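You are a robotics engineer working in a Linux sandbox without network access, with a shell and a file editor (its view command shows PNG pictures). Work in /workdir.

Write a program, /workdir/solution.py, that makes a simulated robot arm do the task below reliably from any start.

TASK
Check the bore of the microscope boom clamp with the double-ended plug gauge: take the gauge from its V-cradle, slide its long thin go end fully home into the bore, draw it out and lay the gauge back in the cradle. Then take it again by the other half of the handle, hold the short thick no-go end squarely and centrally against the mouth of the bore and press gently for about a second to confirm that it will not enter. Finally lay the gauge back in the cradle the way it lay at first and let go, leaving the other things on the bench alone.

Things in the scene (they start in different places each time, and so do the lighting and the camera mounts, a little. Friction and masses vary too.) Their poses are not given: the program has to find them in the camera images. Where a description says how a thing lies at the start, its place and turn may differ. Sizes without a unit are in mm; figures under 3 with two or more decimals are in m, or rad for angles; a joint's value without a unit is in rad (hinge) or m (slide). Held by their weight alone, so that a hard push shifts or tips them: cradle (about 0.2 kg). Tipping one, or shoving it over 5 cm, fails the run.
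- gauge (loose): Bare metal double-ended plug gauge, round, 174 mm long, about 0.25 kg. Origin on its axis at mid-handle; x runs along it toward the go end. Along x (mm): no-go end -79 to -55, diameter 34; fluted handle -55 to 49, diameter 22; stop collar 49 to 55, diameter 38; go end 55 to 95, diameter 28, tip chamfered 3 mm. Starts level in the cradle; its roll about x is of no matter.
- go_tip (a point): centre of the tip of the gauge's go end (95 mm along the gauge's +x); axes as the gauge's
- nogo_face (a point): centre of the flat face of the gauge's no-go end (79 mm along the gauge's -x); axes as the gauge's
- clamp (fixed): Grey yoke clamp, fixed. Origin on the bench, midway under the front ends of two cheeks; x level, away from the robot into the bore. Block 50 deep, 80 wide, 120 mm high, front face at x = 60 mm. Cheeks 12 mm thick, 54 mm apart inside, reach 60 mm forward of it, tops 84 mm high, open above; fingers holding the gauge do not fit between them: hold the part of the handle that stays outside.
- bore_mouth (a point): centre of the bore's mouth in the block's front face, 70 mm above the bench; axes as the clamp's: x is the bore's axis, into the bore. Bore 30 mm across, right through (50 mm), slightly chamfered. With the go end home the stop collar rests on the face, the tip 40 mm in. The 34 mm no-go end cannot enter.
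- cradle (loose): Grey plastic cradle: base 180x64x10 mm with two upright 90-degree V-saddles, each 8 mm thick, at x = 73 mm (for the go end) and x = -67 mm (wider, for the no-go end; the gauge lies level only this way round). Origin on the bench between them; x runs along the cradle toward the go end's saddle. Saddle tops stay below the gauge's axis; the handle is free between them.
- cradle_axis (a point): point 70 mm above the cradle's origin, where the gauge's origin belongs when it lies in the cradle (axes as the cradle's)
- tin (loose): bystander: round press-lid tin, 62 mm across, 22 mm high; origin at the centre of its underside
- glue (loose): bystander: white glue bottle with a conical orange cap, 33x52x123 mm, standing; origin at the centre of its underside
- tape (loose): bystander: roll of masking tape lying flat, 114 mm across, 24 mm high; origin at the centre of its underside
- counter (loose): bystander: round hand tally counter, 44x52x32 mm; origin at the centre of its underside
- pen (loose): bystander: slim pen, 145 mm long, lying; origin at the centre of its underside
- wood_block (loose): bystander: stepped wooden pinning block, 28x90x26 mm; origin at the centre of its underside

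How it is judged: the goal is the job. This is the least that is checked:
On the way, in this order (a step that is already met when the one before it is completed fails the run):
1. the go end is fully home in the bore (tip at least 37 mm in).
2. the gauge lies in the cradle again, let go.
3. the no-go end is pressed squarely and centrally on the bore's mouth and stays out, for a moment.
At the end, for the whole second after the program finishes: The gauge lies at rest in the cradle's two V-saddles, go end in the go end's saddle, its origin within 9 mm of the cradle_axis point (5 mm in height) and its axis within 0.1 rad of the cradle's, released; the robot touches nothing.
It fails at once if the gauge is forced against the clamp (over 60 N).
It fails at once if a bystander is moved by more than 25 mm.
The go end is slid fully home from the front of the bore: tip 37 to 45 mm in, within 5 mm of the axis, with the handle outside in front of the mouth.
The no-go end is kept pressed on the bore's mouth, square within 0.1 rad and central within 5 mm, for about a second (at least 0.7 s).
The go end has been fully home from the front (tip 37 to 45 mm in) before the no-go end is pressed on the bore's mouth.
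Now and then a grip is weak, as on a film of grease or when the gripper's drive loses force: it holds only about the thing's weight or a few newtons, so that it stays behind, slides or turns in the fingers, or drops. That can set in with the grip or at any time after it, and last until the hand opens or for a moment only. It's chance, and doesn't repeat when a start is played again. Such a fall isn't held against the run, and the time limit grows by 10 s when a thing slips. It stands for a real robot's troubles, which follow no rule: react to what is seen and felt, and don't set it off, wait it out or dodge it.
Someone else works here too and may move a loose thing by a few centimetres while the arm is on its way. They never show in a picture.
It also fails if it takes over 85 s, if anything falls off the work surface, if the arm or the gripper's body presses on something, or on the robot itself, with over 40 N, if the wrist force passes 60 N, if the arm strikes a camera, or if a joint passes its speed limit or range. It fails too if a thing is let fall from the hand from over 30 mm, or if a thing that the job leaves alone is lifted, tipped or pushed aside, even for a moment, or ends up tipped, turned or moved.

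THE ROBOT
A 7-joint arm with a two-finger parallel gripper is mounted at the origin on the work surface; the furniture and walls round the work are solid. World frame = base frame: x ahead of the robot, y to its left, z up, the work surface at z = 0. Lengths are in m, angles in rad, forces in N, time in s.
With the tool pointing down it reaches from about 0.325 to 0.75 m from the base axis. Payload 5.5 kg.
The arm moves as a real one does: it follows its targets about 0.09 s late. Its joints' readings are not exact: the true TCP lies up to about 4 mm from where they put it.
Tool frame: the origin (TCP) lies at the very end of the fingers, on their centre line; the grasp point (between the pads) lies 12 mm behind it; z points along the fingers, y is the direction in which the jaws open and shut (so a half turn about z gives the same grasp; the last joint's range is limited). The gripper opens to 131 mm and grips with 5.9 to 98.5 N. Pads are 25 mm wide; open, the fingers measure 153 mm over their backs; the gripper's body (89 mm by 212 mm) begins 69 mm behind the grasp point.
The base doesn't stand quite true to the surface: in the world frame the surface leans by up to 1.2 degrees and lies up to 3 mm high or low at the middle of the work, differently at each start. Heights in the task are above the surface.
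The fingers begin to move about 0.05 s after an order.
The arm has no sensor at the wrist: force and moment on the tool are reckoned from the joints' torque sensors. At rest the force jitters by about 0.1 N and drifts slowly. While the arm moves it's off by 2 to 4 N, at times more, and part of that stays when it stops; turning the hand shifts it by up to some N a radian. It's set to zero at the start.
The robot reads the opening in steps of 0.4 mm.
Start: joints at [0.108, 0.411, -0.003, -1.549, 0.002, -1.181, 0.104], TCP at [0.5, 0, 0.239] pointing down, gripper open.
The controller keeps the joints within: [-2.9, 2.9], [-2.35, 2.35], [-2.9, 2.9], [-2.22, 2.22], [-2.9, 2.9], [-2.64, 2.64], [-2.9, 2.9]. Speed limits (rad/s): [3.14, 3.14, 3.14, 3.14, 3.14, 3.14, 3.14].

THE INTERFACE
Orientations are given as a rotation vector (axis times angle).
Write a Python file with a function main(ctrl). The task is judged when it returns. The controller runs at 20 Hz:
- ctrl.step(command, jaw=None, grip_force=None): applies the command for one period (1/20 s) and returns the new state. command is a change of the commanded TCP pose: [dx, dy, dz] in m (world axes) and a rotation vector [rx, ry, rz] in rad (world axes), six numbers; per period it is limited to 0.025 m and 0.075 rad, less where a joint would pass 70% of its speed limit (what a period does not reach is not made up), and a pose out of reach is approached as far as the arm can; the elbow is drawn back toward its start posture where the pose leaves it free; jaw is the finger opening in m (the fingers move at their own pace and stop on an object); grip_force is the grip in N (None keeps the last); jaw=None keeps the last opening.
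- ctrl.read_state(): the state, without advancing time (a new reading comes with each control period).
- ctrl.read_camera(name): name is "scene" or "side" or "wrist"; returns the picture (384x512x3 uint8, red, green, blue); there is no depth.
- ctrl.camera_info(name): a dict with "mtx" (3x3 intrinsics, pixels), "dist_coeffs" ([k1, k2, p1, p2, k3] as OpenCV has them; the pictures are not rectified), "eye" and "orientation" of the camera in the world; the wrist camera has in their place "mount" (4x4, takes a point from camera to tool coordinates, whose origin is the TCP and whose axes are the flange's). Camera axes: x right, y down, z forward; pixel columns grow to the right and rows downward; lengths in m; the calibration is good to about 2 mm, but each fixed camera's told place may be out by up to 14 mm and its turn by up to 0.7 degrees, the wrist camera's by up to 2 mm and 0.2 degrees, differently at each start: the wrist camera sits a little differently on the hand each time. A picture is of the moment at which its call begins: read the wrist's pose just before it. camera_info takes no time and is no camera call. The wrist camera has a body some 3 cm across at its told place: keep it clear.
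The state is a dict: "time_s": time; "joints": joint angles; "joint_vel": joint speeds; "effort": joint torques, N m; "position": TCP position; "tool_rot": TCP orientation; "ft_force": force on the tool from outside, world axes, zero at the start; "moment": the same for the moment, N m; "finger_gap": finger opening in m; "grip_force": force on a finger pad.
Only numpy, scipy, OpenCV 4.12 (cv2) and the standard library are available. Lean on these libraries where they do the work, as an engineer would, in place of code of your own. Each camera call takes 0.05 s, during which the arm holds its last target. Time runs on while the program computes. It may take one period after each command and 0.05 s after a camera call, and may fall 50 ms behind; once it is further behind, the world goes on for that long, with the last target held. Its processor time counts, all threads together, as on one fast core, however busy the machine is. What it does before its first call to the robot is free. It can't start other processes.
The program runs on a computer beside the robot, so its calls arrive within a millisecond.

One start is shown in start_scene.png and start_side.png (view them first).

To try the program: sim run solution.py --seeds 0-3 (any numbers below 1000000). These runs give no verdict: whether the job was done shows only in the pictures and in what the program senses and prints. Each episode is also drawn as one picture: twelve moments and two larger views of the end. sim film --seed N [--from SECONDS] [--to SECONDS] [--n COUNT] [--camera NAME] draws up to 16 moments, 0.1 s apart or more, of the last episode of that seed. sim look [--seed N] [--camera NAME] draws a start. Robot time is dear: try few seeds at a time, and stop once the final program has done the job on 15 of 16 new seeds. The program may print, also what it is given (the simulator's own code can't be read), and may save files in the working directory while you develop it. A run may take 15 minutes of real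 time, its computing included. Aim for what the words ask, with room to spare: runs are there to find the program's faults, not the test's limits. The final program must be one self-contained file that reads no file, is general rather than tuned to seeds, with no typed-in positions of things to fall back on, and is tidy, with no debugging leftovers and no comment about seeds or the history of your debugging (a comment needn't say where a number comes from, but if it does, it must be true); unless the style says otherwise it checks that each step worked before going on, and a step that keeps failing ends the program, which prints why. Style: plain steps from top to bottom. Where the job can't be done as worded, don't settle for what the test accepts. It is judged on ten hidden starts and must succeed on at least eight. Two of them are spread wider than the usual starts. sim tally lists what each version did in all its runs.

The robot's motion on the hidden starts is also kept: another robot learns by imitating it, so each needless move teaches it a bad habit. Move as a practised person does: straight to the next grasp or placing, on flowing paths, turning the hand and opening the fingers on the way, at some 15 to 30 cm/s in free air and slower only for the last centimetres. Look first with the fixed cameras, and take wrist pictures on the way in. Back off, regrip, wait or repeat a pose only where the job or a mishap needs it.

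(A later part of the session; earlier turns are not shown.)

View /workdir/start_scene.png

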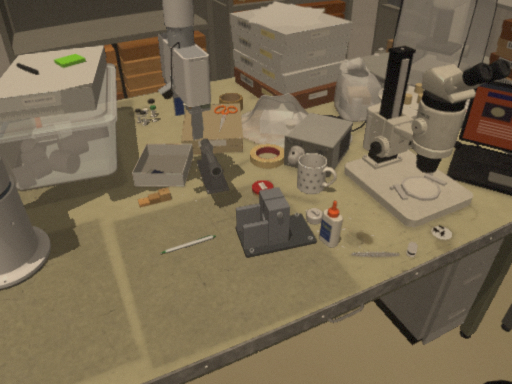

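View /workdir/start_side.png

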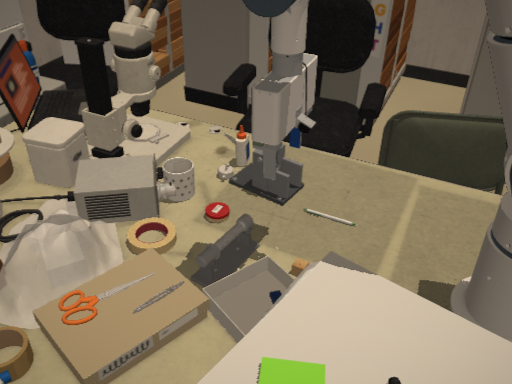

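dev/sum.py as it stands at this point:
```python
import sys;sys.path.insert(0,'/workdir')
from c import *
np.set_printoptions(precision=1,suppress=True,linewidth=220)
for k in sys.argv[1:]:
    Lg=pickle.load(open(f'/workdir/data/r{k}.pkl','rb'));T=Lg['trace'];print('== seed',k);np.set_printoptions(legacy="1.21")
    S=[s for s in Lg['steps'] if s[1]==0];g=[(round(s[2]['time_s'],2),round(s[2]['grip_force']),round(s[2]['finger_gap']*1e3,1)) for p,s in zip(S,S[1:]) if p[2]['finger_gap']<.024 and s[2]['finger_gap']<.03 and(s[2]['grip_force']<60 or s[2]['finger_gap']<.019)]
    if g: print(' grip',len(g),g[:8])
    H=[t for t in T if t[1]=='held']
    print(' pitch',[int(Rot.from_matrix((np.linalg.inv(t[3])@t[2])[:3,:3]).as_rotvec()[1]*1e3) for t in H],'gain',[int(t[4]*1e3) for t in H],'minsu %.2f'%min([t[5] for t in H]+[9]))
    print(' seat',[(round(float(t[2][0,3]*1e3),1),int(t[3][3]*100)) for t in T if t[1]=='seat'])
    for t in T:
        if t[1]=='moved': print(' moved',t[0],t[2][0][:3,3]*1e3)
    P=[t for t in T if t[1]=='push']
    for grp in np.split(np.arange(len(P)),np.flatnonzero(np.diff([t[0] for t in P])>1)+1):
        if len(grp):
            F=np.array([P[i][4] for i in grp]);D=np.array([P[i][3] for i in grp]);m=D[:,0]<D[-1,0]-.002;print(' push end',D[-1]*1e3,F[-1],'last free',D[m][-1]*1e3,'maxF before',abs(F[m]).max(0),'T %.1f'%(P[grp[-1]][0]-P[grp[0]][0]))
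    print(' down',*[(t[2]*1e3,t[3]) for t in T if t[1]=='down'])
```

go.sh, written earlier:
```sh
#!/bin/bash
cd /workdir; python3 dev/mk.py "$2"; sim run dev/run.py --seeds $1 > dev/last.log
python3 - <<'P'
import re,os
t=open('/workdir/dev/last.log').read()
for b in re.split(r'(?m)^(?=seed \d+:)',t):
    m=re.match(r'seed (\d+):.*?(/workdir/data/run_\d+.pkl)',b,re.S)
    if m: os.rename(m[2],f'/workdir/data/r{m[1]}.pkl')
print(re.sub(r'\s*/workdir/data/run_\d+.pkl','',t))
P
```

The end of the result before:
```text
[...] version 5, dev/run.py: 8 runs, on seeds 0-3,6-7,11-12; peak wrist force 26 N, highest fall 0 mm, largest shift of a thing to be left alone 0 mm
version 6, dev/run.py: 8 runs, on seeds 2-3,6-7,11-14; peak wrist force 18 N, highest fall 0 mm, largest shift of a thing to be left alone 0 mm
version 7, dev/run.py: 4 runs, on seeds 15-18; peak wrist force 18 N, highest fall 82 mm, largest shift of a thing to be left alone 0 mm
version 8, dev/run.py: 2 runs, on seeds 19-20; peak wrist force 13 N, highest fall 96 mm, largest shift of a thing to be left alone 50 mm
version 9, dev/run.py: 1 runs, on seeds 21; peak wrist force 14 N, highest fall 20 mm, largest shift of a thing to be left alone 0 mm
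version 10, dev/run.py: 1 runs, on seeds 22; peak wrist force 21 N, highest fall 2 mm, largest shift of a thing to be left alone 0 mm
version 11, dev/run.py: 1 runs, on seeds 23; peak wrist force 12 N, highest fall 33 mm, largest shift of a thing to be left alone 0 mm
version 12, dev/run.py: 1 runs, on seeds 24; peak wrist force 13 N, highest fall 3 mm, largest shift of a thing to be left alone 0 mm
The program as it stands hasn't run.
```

```bash
cd /workdir && dev/go.sh 24-26; cd dev; python3 sum.py 24 25 26
```

```bash
cd /workdir && ls; sim --help; sim film --seed 19 --n 12 --camera scene; sim film --seed 20 --n 12 --camera scene
```

```text
seed 24: ran (26.07 s, 0.62 s of it while the program computed)
  peaks (forces smoothed over 0.04 s; joint_speed as a share of its limit): {'wrist_N': 13.29, 'joint_speed': 0.52}
  printed:
    go end home, 40.1 mm in
    no-go end stays out, 0.3 mm off centre
    done: the gauge lies in its cradle
seed 25: ran (26.52 s, 0.62 s of it while the program computed)
  peaks (forces smoothed over 0.04 s; joint_speed as a share of its limit): {'wrist_N': 12.42, 'joint_speed': 0.5}
  printed:
    go end home, 40.0 mm in
    no-go end stays out, 0.3 mm off centre
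    done: the gauge lies in its cradle
seed 26: ran (35.76 s, 2.01 s of it while the program computed)
  peaks (forces smoothed over 0.04 s; joint_speed as a share of its limit): {'wrist_N': 14.38, 'joint_speed': 0.57}
  printed:
    go end home, 40.5 mm in
    no-go end stays out, 2.3 mm off centre
    during the last look: the gauge does not lie properly in its cradle
    done: the gauge lies in its cradle
seed 24 drawn, picture: /workdir/pics/film_55_24.png
seed 25 drawn, picture: /workdir/pics/film_55_25.png
seed 26 drawn, picture: /workdir/pics/film_55_26.png
3 run

== seed 24
 pitch [10, 3, 2, -3, 0, -4, -6, -15, -28, -39, -29, -30, -20] gain [3, 0, 0, 0, 0, 3, -3, 0, 1, 1, 1, 0, 0] minsu 0.60
 seat [(-4.8, 66), (0.3, 63), (0.6, 50), (-0.3, 53)]
 push end [40.1 -0.3 -1.8] [-9.7  2.   4.6] last free [37.9 -0.2 -0.3] maxF before [2.  1.7 0.8] T 1.6
 push end [ 0.2 -0.1 -0.2] [-9.9 -2.3 -1.3] last free [-2.3  0.  -0.5] maxF before [0.9 1.3 0.7] T 1.8
 down (array([0.5, 1.6, 0.8]), array([-0. , -0.1,  6.7])) (array([-0.2,  0.1,  0.8]), array([ 0.1,  2. , 12.1]))
== seed 25
 pitch [11, 10, 4, 2, 4, 8, 4, -11, -18, -10, -16, -21, -1] gain [5, 2, 3, 0, 2, 8, 0, 0, 0, 0, 0, 0, 0] minsu 0.85
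 seat [(-5.4, 80), (0.6, 81), (0.7, 84), (-1.0, 77)]
 push end [40.  -0.1 -1.8] [-9.9  2.9  5.3] last free [37.9  0.  -0.3] maxF before [1.7 2.  1.8] T 1.6
 push end [ 0.2 -0.1 -0.3] [-9.9  0.  -3.3] last free [-2.4 -0.3 -0.5] maxF before [1.2 0.4 0.8] T 1.8
 down (array([ 0.6,  1.4, -0.1]), array([-1.1,  0.9,  7.4])) (array([ 0.2,  0.5, -0.9]), array([-0.1,  1.9, 12.2]))
== seed 26
 pitch [3, -4, -1, -2, -4, 0, 10, 6, -1, -8, -2, 22, -2, 7, 28] gain [0, -6, -9, -9, -11, 0, 0, 0, 0, 0, 0, 1, 0, 1, 23] minsu 0.63
 seat [(-0.9, 44), (0.0, 51), (-0.2, 60), (-7.1, 59), (0.2, 59)]
 moved 9.8667 [ 567.7 -266.9   -3.7]
 push end [40.5  0.3 -2. ] [-10.2   1.3   3.9] last free [38.   0.2 -0.2] maxF before [1.3 1.4 2.1] T 1.6
 push end [ 0.3 -1.9 -0.3] [-10.   -2.5  -2.4] last free [-1.8  0.3 -0.4] maxF before [0.8 0.9 0.8] T 1.8
 down (array([ 0.2, -0.2, -0.2]), array([-0.9,  3.3,  9.3])) (array([-0. , -0.4, -0.3]), array([-0.3,  2.1,  8.9])) (array([ 0. , -0.8,  0.3]), array([2.2, 0.3, 5.3]))
```

```text
data
dev
pics
solution.py
start_scene.png
start_side.png
usage: sim [-h] {run,look,film,tally} ...

positional arguments:
  {run,look,film,tally}

options:
  -h, --help            show this help message and exit
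picture: /workdir/pics/part_3_19.png
picture: /workdir/pics/part_4_20.png
```

View /workdir/pics/film_55_26.png

View /workdir/pics/part_3_19.png

View /workdir/pics/part_4_20.png

```bash
cd /workdir/dev; python3 show.py 26 | cut -c1-200 | grep -v push | head -120; cat show.py ov.py
```

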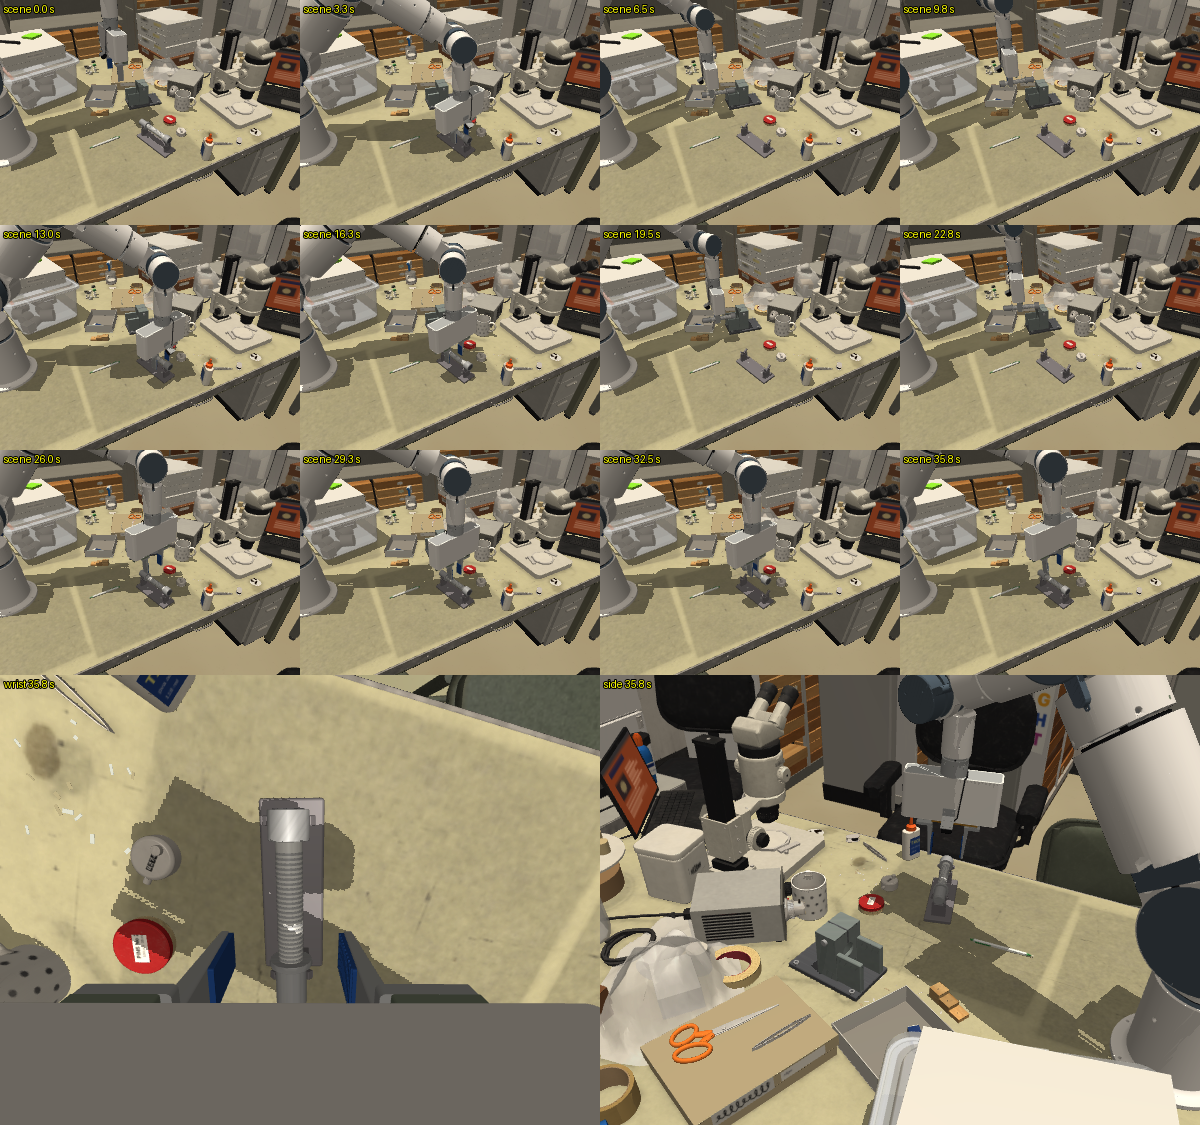

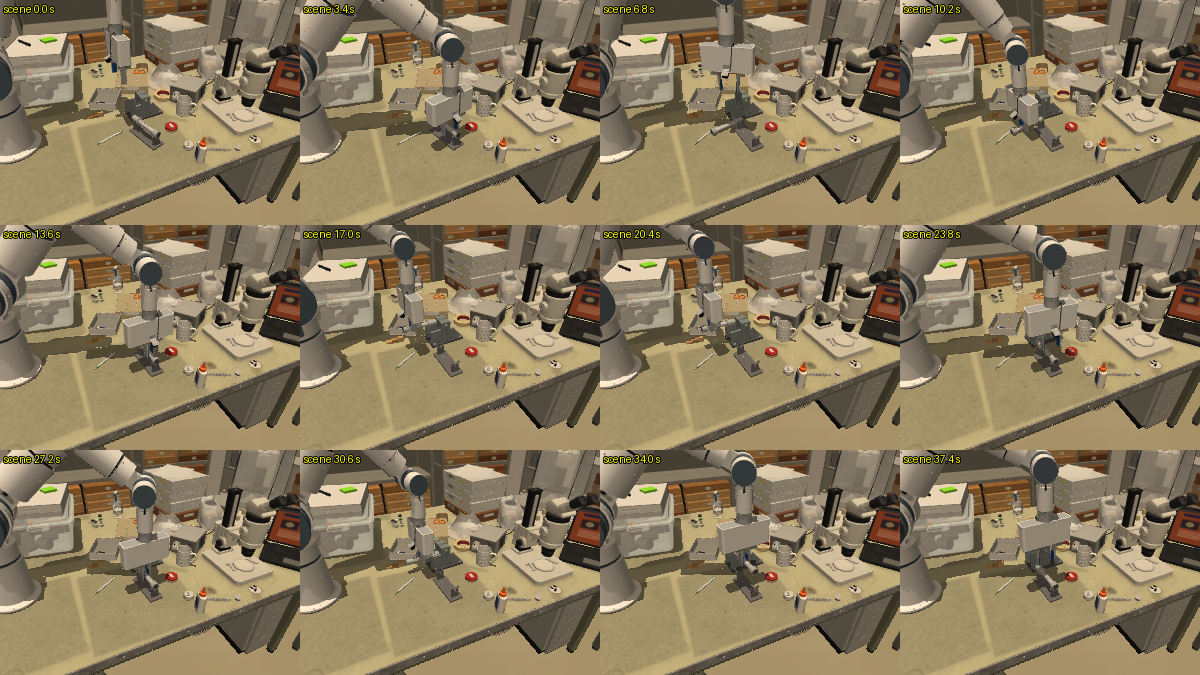

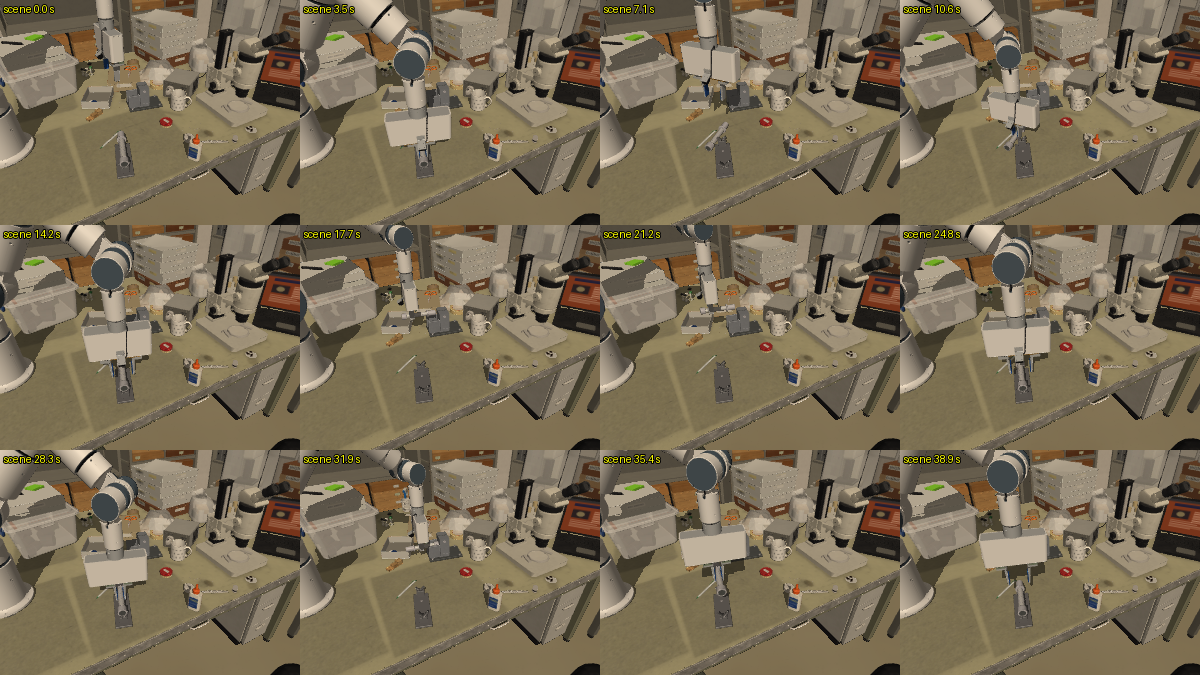

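```text
0.43 locate clamp 1.2966532 [567.3  78.6  -4.4][-149    7   -2] su 0.93 n 259 sd[0.3 0.3 1. ]
0.77 locate cradle 1.398735 [ 561.3 -261.6   -5.3][1849    7   -7] su 0.74 n 273 sd[0.8 0.4 1.4]
2.42 track cradle [ 561.6 -261.1   -4.1][1858    7   -6] su 0.98 n 101 sd[0.5 0.2 1.3]
2.42 seat [-0.9 -0.9 -0.4][2 0 0] [ 562.1 -261.3   65.5][1860    7   -6] su 0.44 n 202 sd[0.3 0.3 0.5]
2.97 track cradle [ 562.4 -259.6   -4.3][1852    8   -6] su 0.99 n 94 sd[0.4 0.1 0.8]
3.62 track cradle [ 560.5 -260.1   -3.8][1845    7   -6] su 0.99 n 67 sd[0.4 0.2 0.7]
3.62 grasp [ 27.6  -1.4 -14.2][   8    1 3141]
4.37 held [ 28.3  -0.5 -14.1][  13   -2 3141] [ 27.6  -1.4 -14.2][   8    1 3141] 0.00014472753 0.6283 [ 561.2 -255.8  144.2][1803   10   -3] su 0.61 n 127 sd[0.2 0.3 0.4]
4.42 around 0.0 0.0 [567.3  78.6  -4.4][-428    7   -2] su 0.00 n 0 sd[4. 4. 2.]
4.42 track clamp [567.3  78.6  -4.4][-149    7   -2] su 0.00 n 0 sd[2.5 2.5 3.2]
5.92 held [ 28.1  -0.2 -14.4][  11    5 3141] [ 27.6  -1.4 -14.2][   8    1 3141] -0.0060051978 0.8092 [525.7  79.  159. ][-75  -6   4] su 0.79 n 131 sd[0.2 0.2 0.4]
5.92 track clamp [567.6  80.1  -4.6][-156    6   -8] su 0.86 n 127 sd[0.5 0.3 1. ]
6.47 held [ 28.2  -0.1 -14.3][  11    2 3141] [ 28.2  -0.3 -14.2][  11    1 3141] -0.009382576 0.8632 [522.4  89.2  90.4][-154   -3   -6] su 0.82 n 131 sd[0.1 0.2 0.4]
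6.47 track clamp [568.2  79.1  -5.9][-149    8  -12] su 0.91 n 110 sd[0.4 0.2 0.6]
9.37 held [ 28.1  -0.2 -14.4][  10    4 3141] [ 28.2  -0.1 -14.2][  12    1 3141] -0.009875447 0.8462 [523.6  87.6  70.5][-147    6  -11] su 0.81 n 131 sd[0.1 0.2 0.4]
9.37 around 0.0 0.0 [ 560.5 -260.1   -3.8][1426    7   -6] su 0.00 n 0 sd[4. 4. 2.]
9.37 track cradle [ 560.5 -260.1   -3.8][1845    7   -6] su 0.00 n 0 sd[1.6 1.5 0.9]
9.87 held [ 28.2  -0.1 -14.4][  10    6 3141] [ 28.2  -0.2 -14.2][  11    1 3141] -0.011516914 0.9231 [519.2  82.6 148. ][-112    1   -5] su 0.87 n 131 sd[0.1 0.2 0.4]
9.87 around -0.06467111 0.031666674 [ 567.7 -266.9   -3.7][1895    6   -7] su 0.55 n 49 sd[1.2 1.6 1.7]
9.87 moved [ 567.7 -266.9   -3.7][1895    6   -7] su 0.55 n 49 sd[1.2 1.6 1.7]
9.87 track cradle [ 566.6 -267.4   -4.1][1881    6   -8] su 0.61 n 49 sd[1.5 1.4 2.1]
11.37 held [ 28.3  -0.1 -14.2][   9    0 3141] [ 28.3  -0.1 -14.2][  10    1 3141] -0.00041098893 0.6372 [ 562.3 -257.5  156.4][1807   11   -8] su 0.61 n 127 sd[0.1 0.3 0.4]
11.37 track cradle [ 562.  -268.6   -3.4][1847    7   -6] su 0.92 n 99 sd[1.8 0.2 1.3]
11.87 track cradle [ 562.7 -268.4   -3.8][1840    6   -6] su 0.97 n 69 sd[1.1 0.2 0.9]
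12.57 down [ 0.2 -0.2 -0.2] [-0.9  3.3  9.3]
13.42 around -0.013132918 -0.010352919 [ 561.6 -268.6   -1.8][1831    7   -4] su 0.69 n 273 sd[0.3 0.1 0.5]
13.42 track cradle [ 561.8 -268.6   -2.6][1833    8   -7] su 0.92 n 145 sd[1.8 0.1 0.8]
13.42 seat [ 0.  -0.8  0.3][0 0 0] [ 562.  -268.    67.7][1833    8   -7] su 0.52 n 178 sd[0.2 0.2 0.5]
15.77 around -0.038335823 -0.007518999 [ 562.2 -266.3   -2.7][1829    7   -6] su 0.71 n 239 sd[0.4 0.1 0.8]
15.77 track cradle [ 562.2 -266.6   -2.5][1831    8   -7] su 0.85 n 109 sd[0.7 0.1 0.7]
15.82 seat [-0.2 -0.4  0. ][-2  0  0] [ 562.1 -266.3   67.5][1829    7   -7] su 0.61 n 141 sd[0.2 0.2 0.6]
16.12 around -0.0018876374 0.02270064 [ 561.7 -265.2   -4.1][1839    7   -4] su 0.74 n 191 sd[0.4 0.1 0.8]
16.12 track cradle [ 561.8 -265.7   -3.4][1836    7   -6] su 0.85 n 100 sd[0.7 0.1 0.7]
16.77 track cradle [ 560.4 -265.9   -2.9][1838    8   -6] su 0.74 n 73 sd[0.8 0.2 0.7]
16.77 grasp [ 14.1   0.9 -15.8][3140   -2 3139]
17.52 held [ 15.5  -0.1 -16. ][3136  -12 3139] [ 14.1   0.9 -15.8][3140   -2 3139] 0.00040476024 0.7206 [ 559.6 -262.7  147.7][1859    6   10] su 0.74 n 68 sd[0.3 0.3 0.5]
18.87 held [ 15.1  -0.3 -16. ][3136   -8 3139] [ 15.3  -0.1 -15.8][3136   -2 3139] -6.773323e-05 0.9118 [537.7  76.2 155.7][2958    3    9] su 0.90 n 68 sd[0.3 0.2 0.5]
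19.37 held [ 15.   -0.4 -15.8][3137    0 3139] [ 15.1  -0.3 -15.8][3136   -2 3139] 0.000101439655 0.9853 [537.1  87.2  90.9][2993   -9    8] su 0.99 n 68 sd[0.3 0.2 0.5]
21.47 held [ 14.9  -0.2 -15.7][3139    6 3139] [ 15.   -0.4 -15.8][3136   -2 3139] 0.00013107061 0.9559 [550.1  81.6  64.6][2982  -27   16] su 0.99 n 68 sd[0.3 0.2 0.5]
22.07 held [ 15.   -0.4 -15.8][3138    1 3139] [ 15.   -0.2 -15.8][3138   -2 3139] 5.083531e-05 0.9706 [538.7  87.6  68.3][2989  -14   13] su 0.97 n 68 sd[0.3 0.2 0.5]
22.07 around 0.0 0.0 [ 560.4 -265.9   -2.9][1419    8   -6] su 0.00 n 0 sd[4. 4. 2.]
22.07 track cradle [ 560.4 -265.9   -2.9][1838    8   -6] su 0.00 n 0 sd[1.7 1.5 0.9]
22.62 held [ 15.4  -0.4 -16.2][3136  -25 3139] [ 15.   -0.4 -15.8][3138   -2 3139] 0.0017311946 0.8235 [536.7  83.2 151.2][2971   32   -6] su 0.93 n 68 sd[0.3 0.2 0.5]
22.62 track cradle [ 557.8 -266.7   -2.5][1840    6   -6] su 0.44 n 50 sd[0.7 0.7 0.8]
23.92 held [ 15.1  -0.6 -15.8][3139    0 3139] [ 15.1  -0.4 -15.8][3137   -2 3139] -0.00059690326 0.7647 [ 558.1 -253.2  157.8][1883   12   -9] su 0.75 n 68 sd[0.4 0.2 0.5]
23.92 track cradle [ 558.5 -266.2   -2.9][1834    9   -6] su 0.69 n 55 sd[1.6 0.2 0.9]
24.42 track cradle [ 559.6 -265.9   -3.4][1836    8   -6] su 0.84 n 56 sd[2.2 0.2 0.8]
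25.07 down [-0.  -0.4 -0.3] [-0.3  2.1  8.9]
26.12 track cradle [ 556.4 -259.7   -2.9][1834    8   -7] su 1.00 n 100 sd[0.4 0.2 0.7]
26.12 seat [-7.1 -0.5  0.1][0 0 0] [ 558.2 -266.    67.3][1835    8   -7] su 0.59 n 169 sd[0.2 0.2 0.6]
28.08 cand -0.05788894 [ 556.8 -220.5   56.4][2043 -334   27] su 0.38 n 506 sd[0.8 0.4 0.9]
28.08 cand 0.0048489794 [593.6  77.5  63.1][-150   62  -12] su 0.41 n 417 sd[0.7 0.7 0.7]
28.08 cand 0.08324004 [ 542.4 -259.9   36.5][1655 -305  -47] su 0.35 n 653 sd[0.4 0.4 0.9]
28.08 cand 0.10566811 [ 569.3 -233.2   40.5][-1214    35     2] su 0.38 n 664 sd[0.5 0.3 0.6]
28.08 cand 0.14866517 [ 567.8 -244.5   49.5][-1335   -21    -4] su 0.42 n 646 sd[0.5 0.3 0.7]
28.08 cand 0.16013025 [ 561.8 -248.1   55.7][1737  133   -6] su 0.34 n 658 sd[0.6 0.4 0.6]
28.08 cand 0.18992929 [ 554.  -278.3   42.6][1994  406  -57] su 0.36 n 676 sd[0.6 0.3 0.6]
28.08 cand 0.21065602 [ 569.1 -248.8   48.2][-1340   -36     1] su 0.41 n 619 sd[0.3 0.3 0.7]
28.08 cand 0.23454405 [ 569.7 -260.2   33.2][-1233   469    29] su 0.41 n 495 sd[0.4 0.3 0.9]
28.08 cand 0.2363477 [ 574.3 -253.6   43.9][2063 -261  -76] su 0.41 n 550 sd[0.4 0.4 0.8]
28.13 cand 0.24352036 [ 566.3 -281.5   64.2][1749  142 -103] su 0.39 n 670 sd[0.5 0.3 0.6]
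28.13 cand 0.2554223 [ 551.5 -240.    44. ][1813  293   -6] su 0.42 n 659 sd[0.5 0.2 0.6]
28.13 cand 0.26131907 [ 574.  -254.3   44.4][2058 -253   19] su 0.41 n 635 sd[0.4 0.4 0.6]
28.13 cand 0.27311778 [ 563.1 -275.6   63.3][1711  201   41] su 0.41 n 664 sd[0.5 0.3 0.6]
28.13 cand 0.27989197 [ 571.  -249.6   36.3][1878 -152  -10] su 0.40 n 635 sd[0.4 0.3 0.9]
28.13 cand 0.28322598 [ 559.2 -267.6   40.9][1842 -300   -9] su 0.51 n 588 sd[0.4 0.2 0.7]
28.13 cand 0.31144774 [ 573.5 -250.2   43.5][1915  -75  -15] su 0.38 n 636 sd[0.5 0.5 0.8]
28.13 cand 0.31239066 [ 563.6 -272.5   62.8][1738  142  -31] su 0.42 n 668 sd[0.5 0.3 0.5]
28.13 cand 0.32462904 [ 559.2 -267.3   44.8][1838 -233  -97] su 0.50 n 682 sd[0.3 0.2 0.8]
28.13 cand 0.33127975 [ 558.4 -263.7   66.2][1737  139   43] su 0.36 n 664 sd[0.6 0.4 0.6]
28.18 cand 0.39758137 [ 557.9 -260.9   49.4][-1300  -231    -2] su 0.47 n 680 sd[0.4 0.3 0.7]
28.18 cand 0.44911942 [ 570.7 -251.3   46.5][1874  -34   -1] su 0.45 n 641 sd[0.5 0.3 0.7]
28.18 cand 0.5016724 [ 557.  -254.6   62.7][-1320   -72     2] su 0.43 n 655 sd[0.3 0.3 0.5]
28.18 cand 0.5562649 [ 558.3 -265.4   67. ][1785   85   -9] su 0.45 n 669 sd[0.5 0.3 0.6]
28.18 cand 0.66960424 [ 560.2 -271.2   66.6][1835   23   -6] su 0.55 n 688 sd[0.4 0.3 0.5]
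28.18 cand 0.7502191 [ 559.2 -265.9   66.6][1843   -2   -7] su 0.58 n 667 sd[0.3 0.2 0.5]
28.18 cand 0.49014458 [ 556.2 -258.1   65.4][-1276   -35     0] su 0.51 n 642 sd[0.4 0.3 0.5]
28.18 cand 0.7491695 [ 559.3 -266.1   66.5][1843   -7   -7] su 0.57 n 661 sd[0.3 0.2 0.5]
28.18 cand 0.7474777 [ 559.4 -266.3   66.5][1844  -12   -6] su 0.56 n 660 sd[0.3 0.2 0.5]
28.18 cand 0.74352604 [ 559.4 -266.3   66.5][1845  -14   -7] su 0.56 n 651 sd[0.3 0.2 0.5]
28.26 track cradle [ 555.9 -259.8   -2.7][1834    9   -7] su 0.99 n 106 sd[0.5 0.2 0.8]
28.26 choice no-go 0.0070 0.0000 -7.9971
28.81 stray [ 558.1 -268.4   67.4][1822   -5   -6] su 0.52 n 181 sd[0.4 0.3 1.4]
29.31 stray [ 558.1 -266.    66.8][1829   -5   -6] su 0.64 n 118 sd[0.5 0.3 1.7]
31.91 held [  7.1  -0.8 -14. ][3141   -8 3142] [  7.1   0.  -13.9][-3141     0  3142] 0.0010000467 0.7969 [ 558.4 -265.5  158.1][1829   17   -7] su 0.80 n 64 sd[0.4 0.2 0.5]
31.91 track cradle [ 554.6 -259.7   -2.7][1831    9   -7] su 1.00 n 36 sd[0.6 0.3 1. ]
32.06 held [  7.4  -0.8 -14.1][-3142   -29  3142] [  7.   -0.7 -13.9][3140    0 3142] 0.023398377 0.7500 [ 556.8 -264.9  159.4][1828   38   -7] su 0.79 n 71 sd[0.2 0.2 0.5]
32.06 track cradle [ 554.2 -259.6   -2.7][1831    9   -7] su 1.00 n 34 sd[0.8 0.3 1. ]
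32.71 track cradle [ 555.2 -259.7   -3.1][1832    8   -7] su 1.00 n 60 sd[0.2 0.2 0.8]
33.36 down [ 0.  -0.8  0.3] [2.2 0.3 5.3]
34.41 track cradle [ 554.4 -260.    -2.7][1837    9   -7] su 1.00 n 123 sd[0.2 0.2 0.8]
34.41 seat [ 0.2 -0.5 -0. ][-1  0  0] [ 554.1 -259.2   67.3][1836    9   -7] su 0.59 n 153 sd[0.3 0.2 0.6]
import sys;sys.path.insert(0,'/workdir')
from c import *
from solution import *
Lg=pickle.load(open(f'/workdir/data/r{sys.argv[1]}.pkl','rb'));kinds=sys.argv[2:]
np.set_printoptions(precision=1,suppress=True,linewidth=200)
def f(x):
    if isinstance(x,tuple): return f(x[0])+' su %.2f n %d'%(x[3],x[2])+' sd%s'%(np.sqrt(np.diag(x[1]))[:3]*1e3)
    if isinstance(x,np.ndarray) and x.shape==(4,4): return '%s%s'%(x[:3,3]*1e3,(Rot.from_matrix(x[:3,:3]).as_euler('ZYX')*1e3).round().astype(int))
    if isinstance(x,np.ndarray): return str(x*1e3 if abs(x).max()<.06 else x)
    if isinstance(x,float): return '%.4f'%x
    return str(x)
for t in Lg['trace']:
    if not kinds or t[1] in kinds or (isinstance(t[2],str) and t[2] in kinds): print('%.2f'%t[0],*map(f,t[1:]))
import sys;sys.path.insert(0,'/workdir')
from c import *
from solution import *
def draw(v,items,s=2):
    im=cv2.resize((255*(v.rgb/255)**.6).astype('u1'),None,fx=s,fy=s,interpolation=cv2.INTER_CUBIC)
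    for (sh,p),c in zip(items,[(255,0,0),(0,255,0),(0,128,255)]):
        if p is None: continue
        P=v.edges(sh,p)[0]
        for u in np.clip(v.pixels(p,P),-999,999): cv2.circle(im,tuple(int(x) for x in np.round(((u+.5)*s-.5)*8)),6,c,-1,cv2.LINE_AA,3)
    return im
def mkview(d):
    n=d['name'];T,K,D=cam(d,n);v=View(d[n],d[n+'_info'],T)
    return v.without(hand_shape(d['state']['finger_gap']),frame(d['state']['position'],d['state']['tool_rot'])) if n=='wrist' else v
if __name__=='__main__':
  rows=[]
  for k in sys.argv[2:]:
    Lg=pickle.load(open(f'/workdir/data/r{k}.pkl','rb'));ims=[]
    for i in map(int,sys.argv[1].split(',')):
        d=Lg['pics'][i];t=d['state']['time_s'];T=[x for x in Lg['trace'] if t<x[0]<t+.099]
        g=lambda f:next((x[-1][0] for x in T if f(x)),None)
        ims.append(draw(mkview(d),[(CLAMP,g(lambda x:x[1]=='track' and x[2]=='clamp')),(CRADLE if g(lambda x:x[1]=='held') is not None else LOADED_CRADLE,g(lambda x:x[1]=='moved' or x[1]=='track' and x[2]=='cradle')),(GAUGE,g(lambda x:x[1]=='held'))])[:540,260:760])
    rows.append(np.hstack(ims))
  cv2.imwrite('/workdir/pics/z.png',np.vstack(rows)[...,::-1])
```

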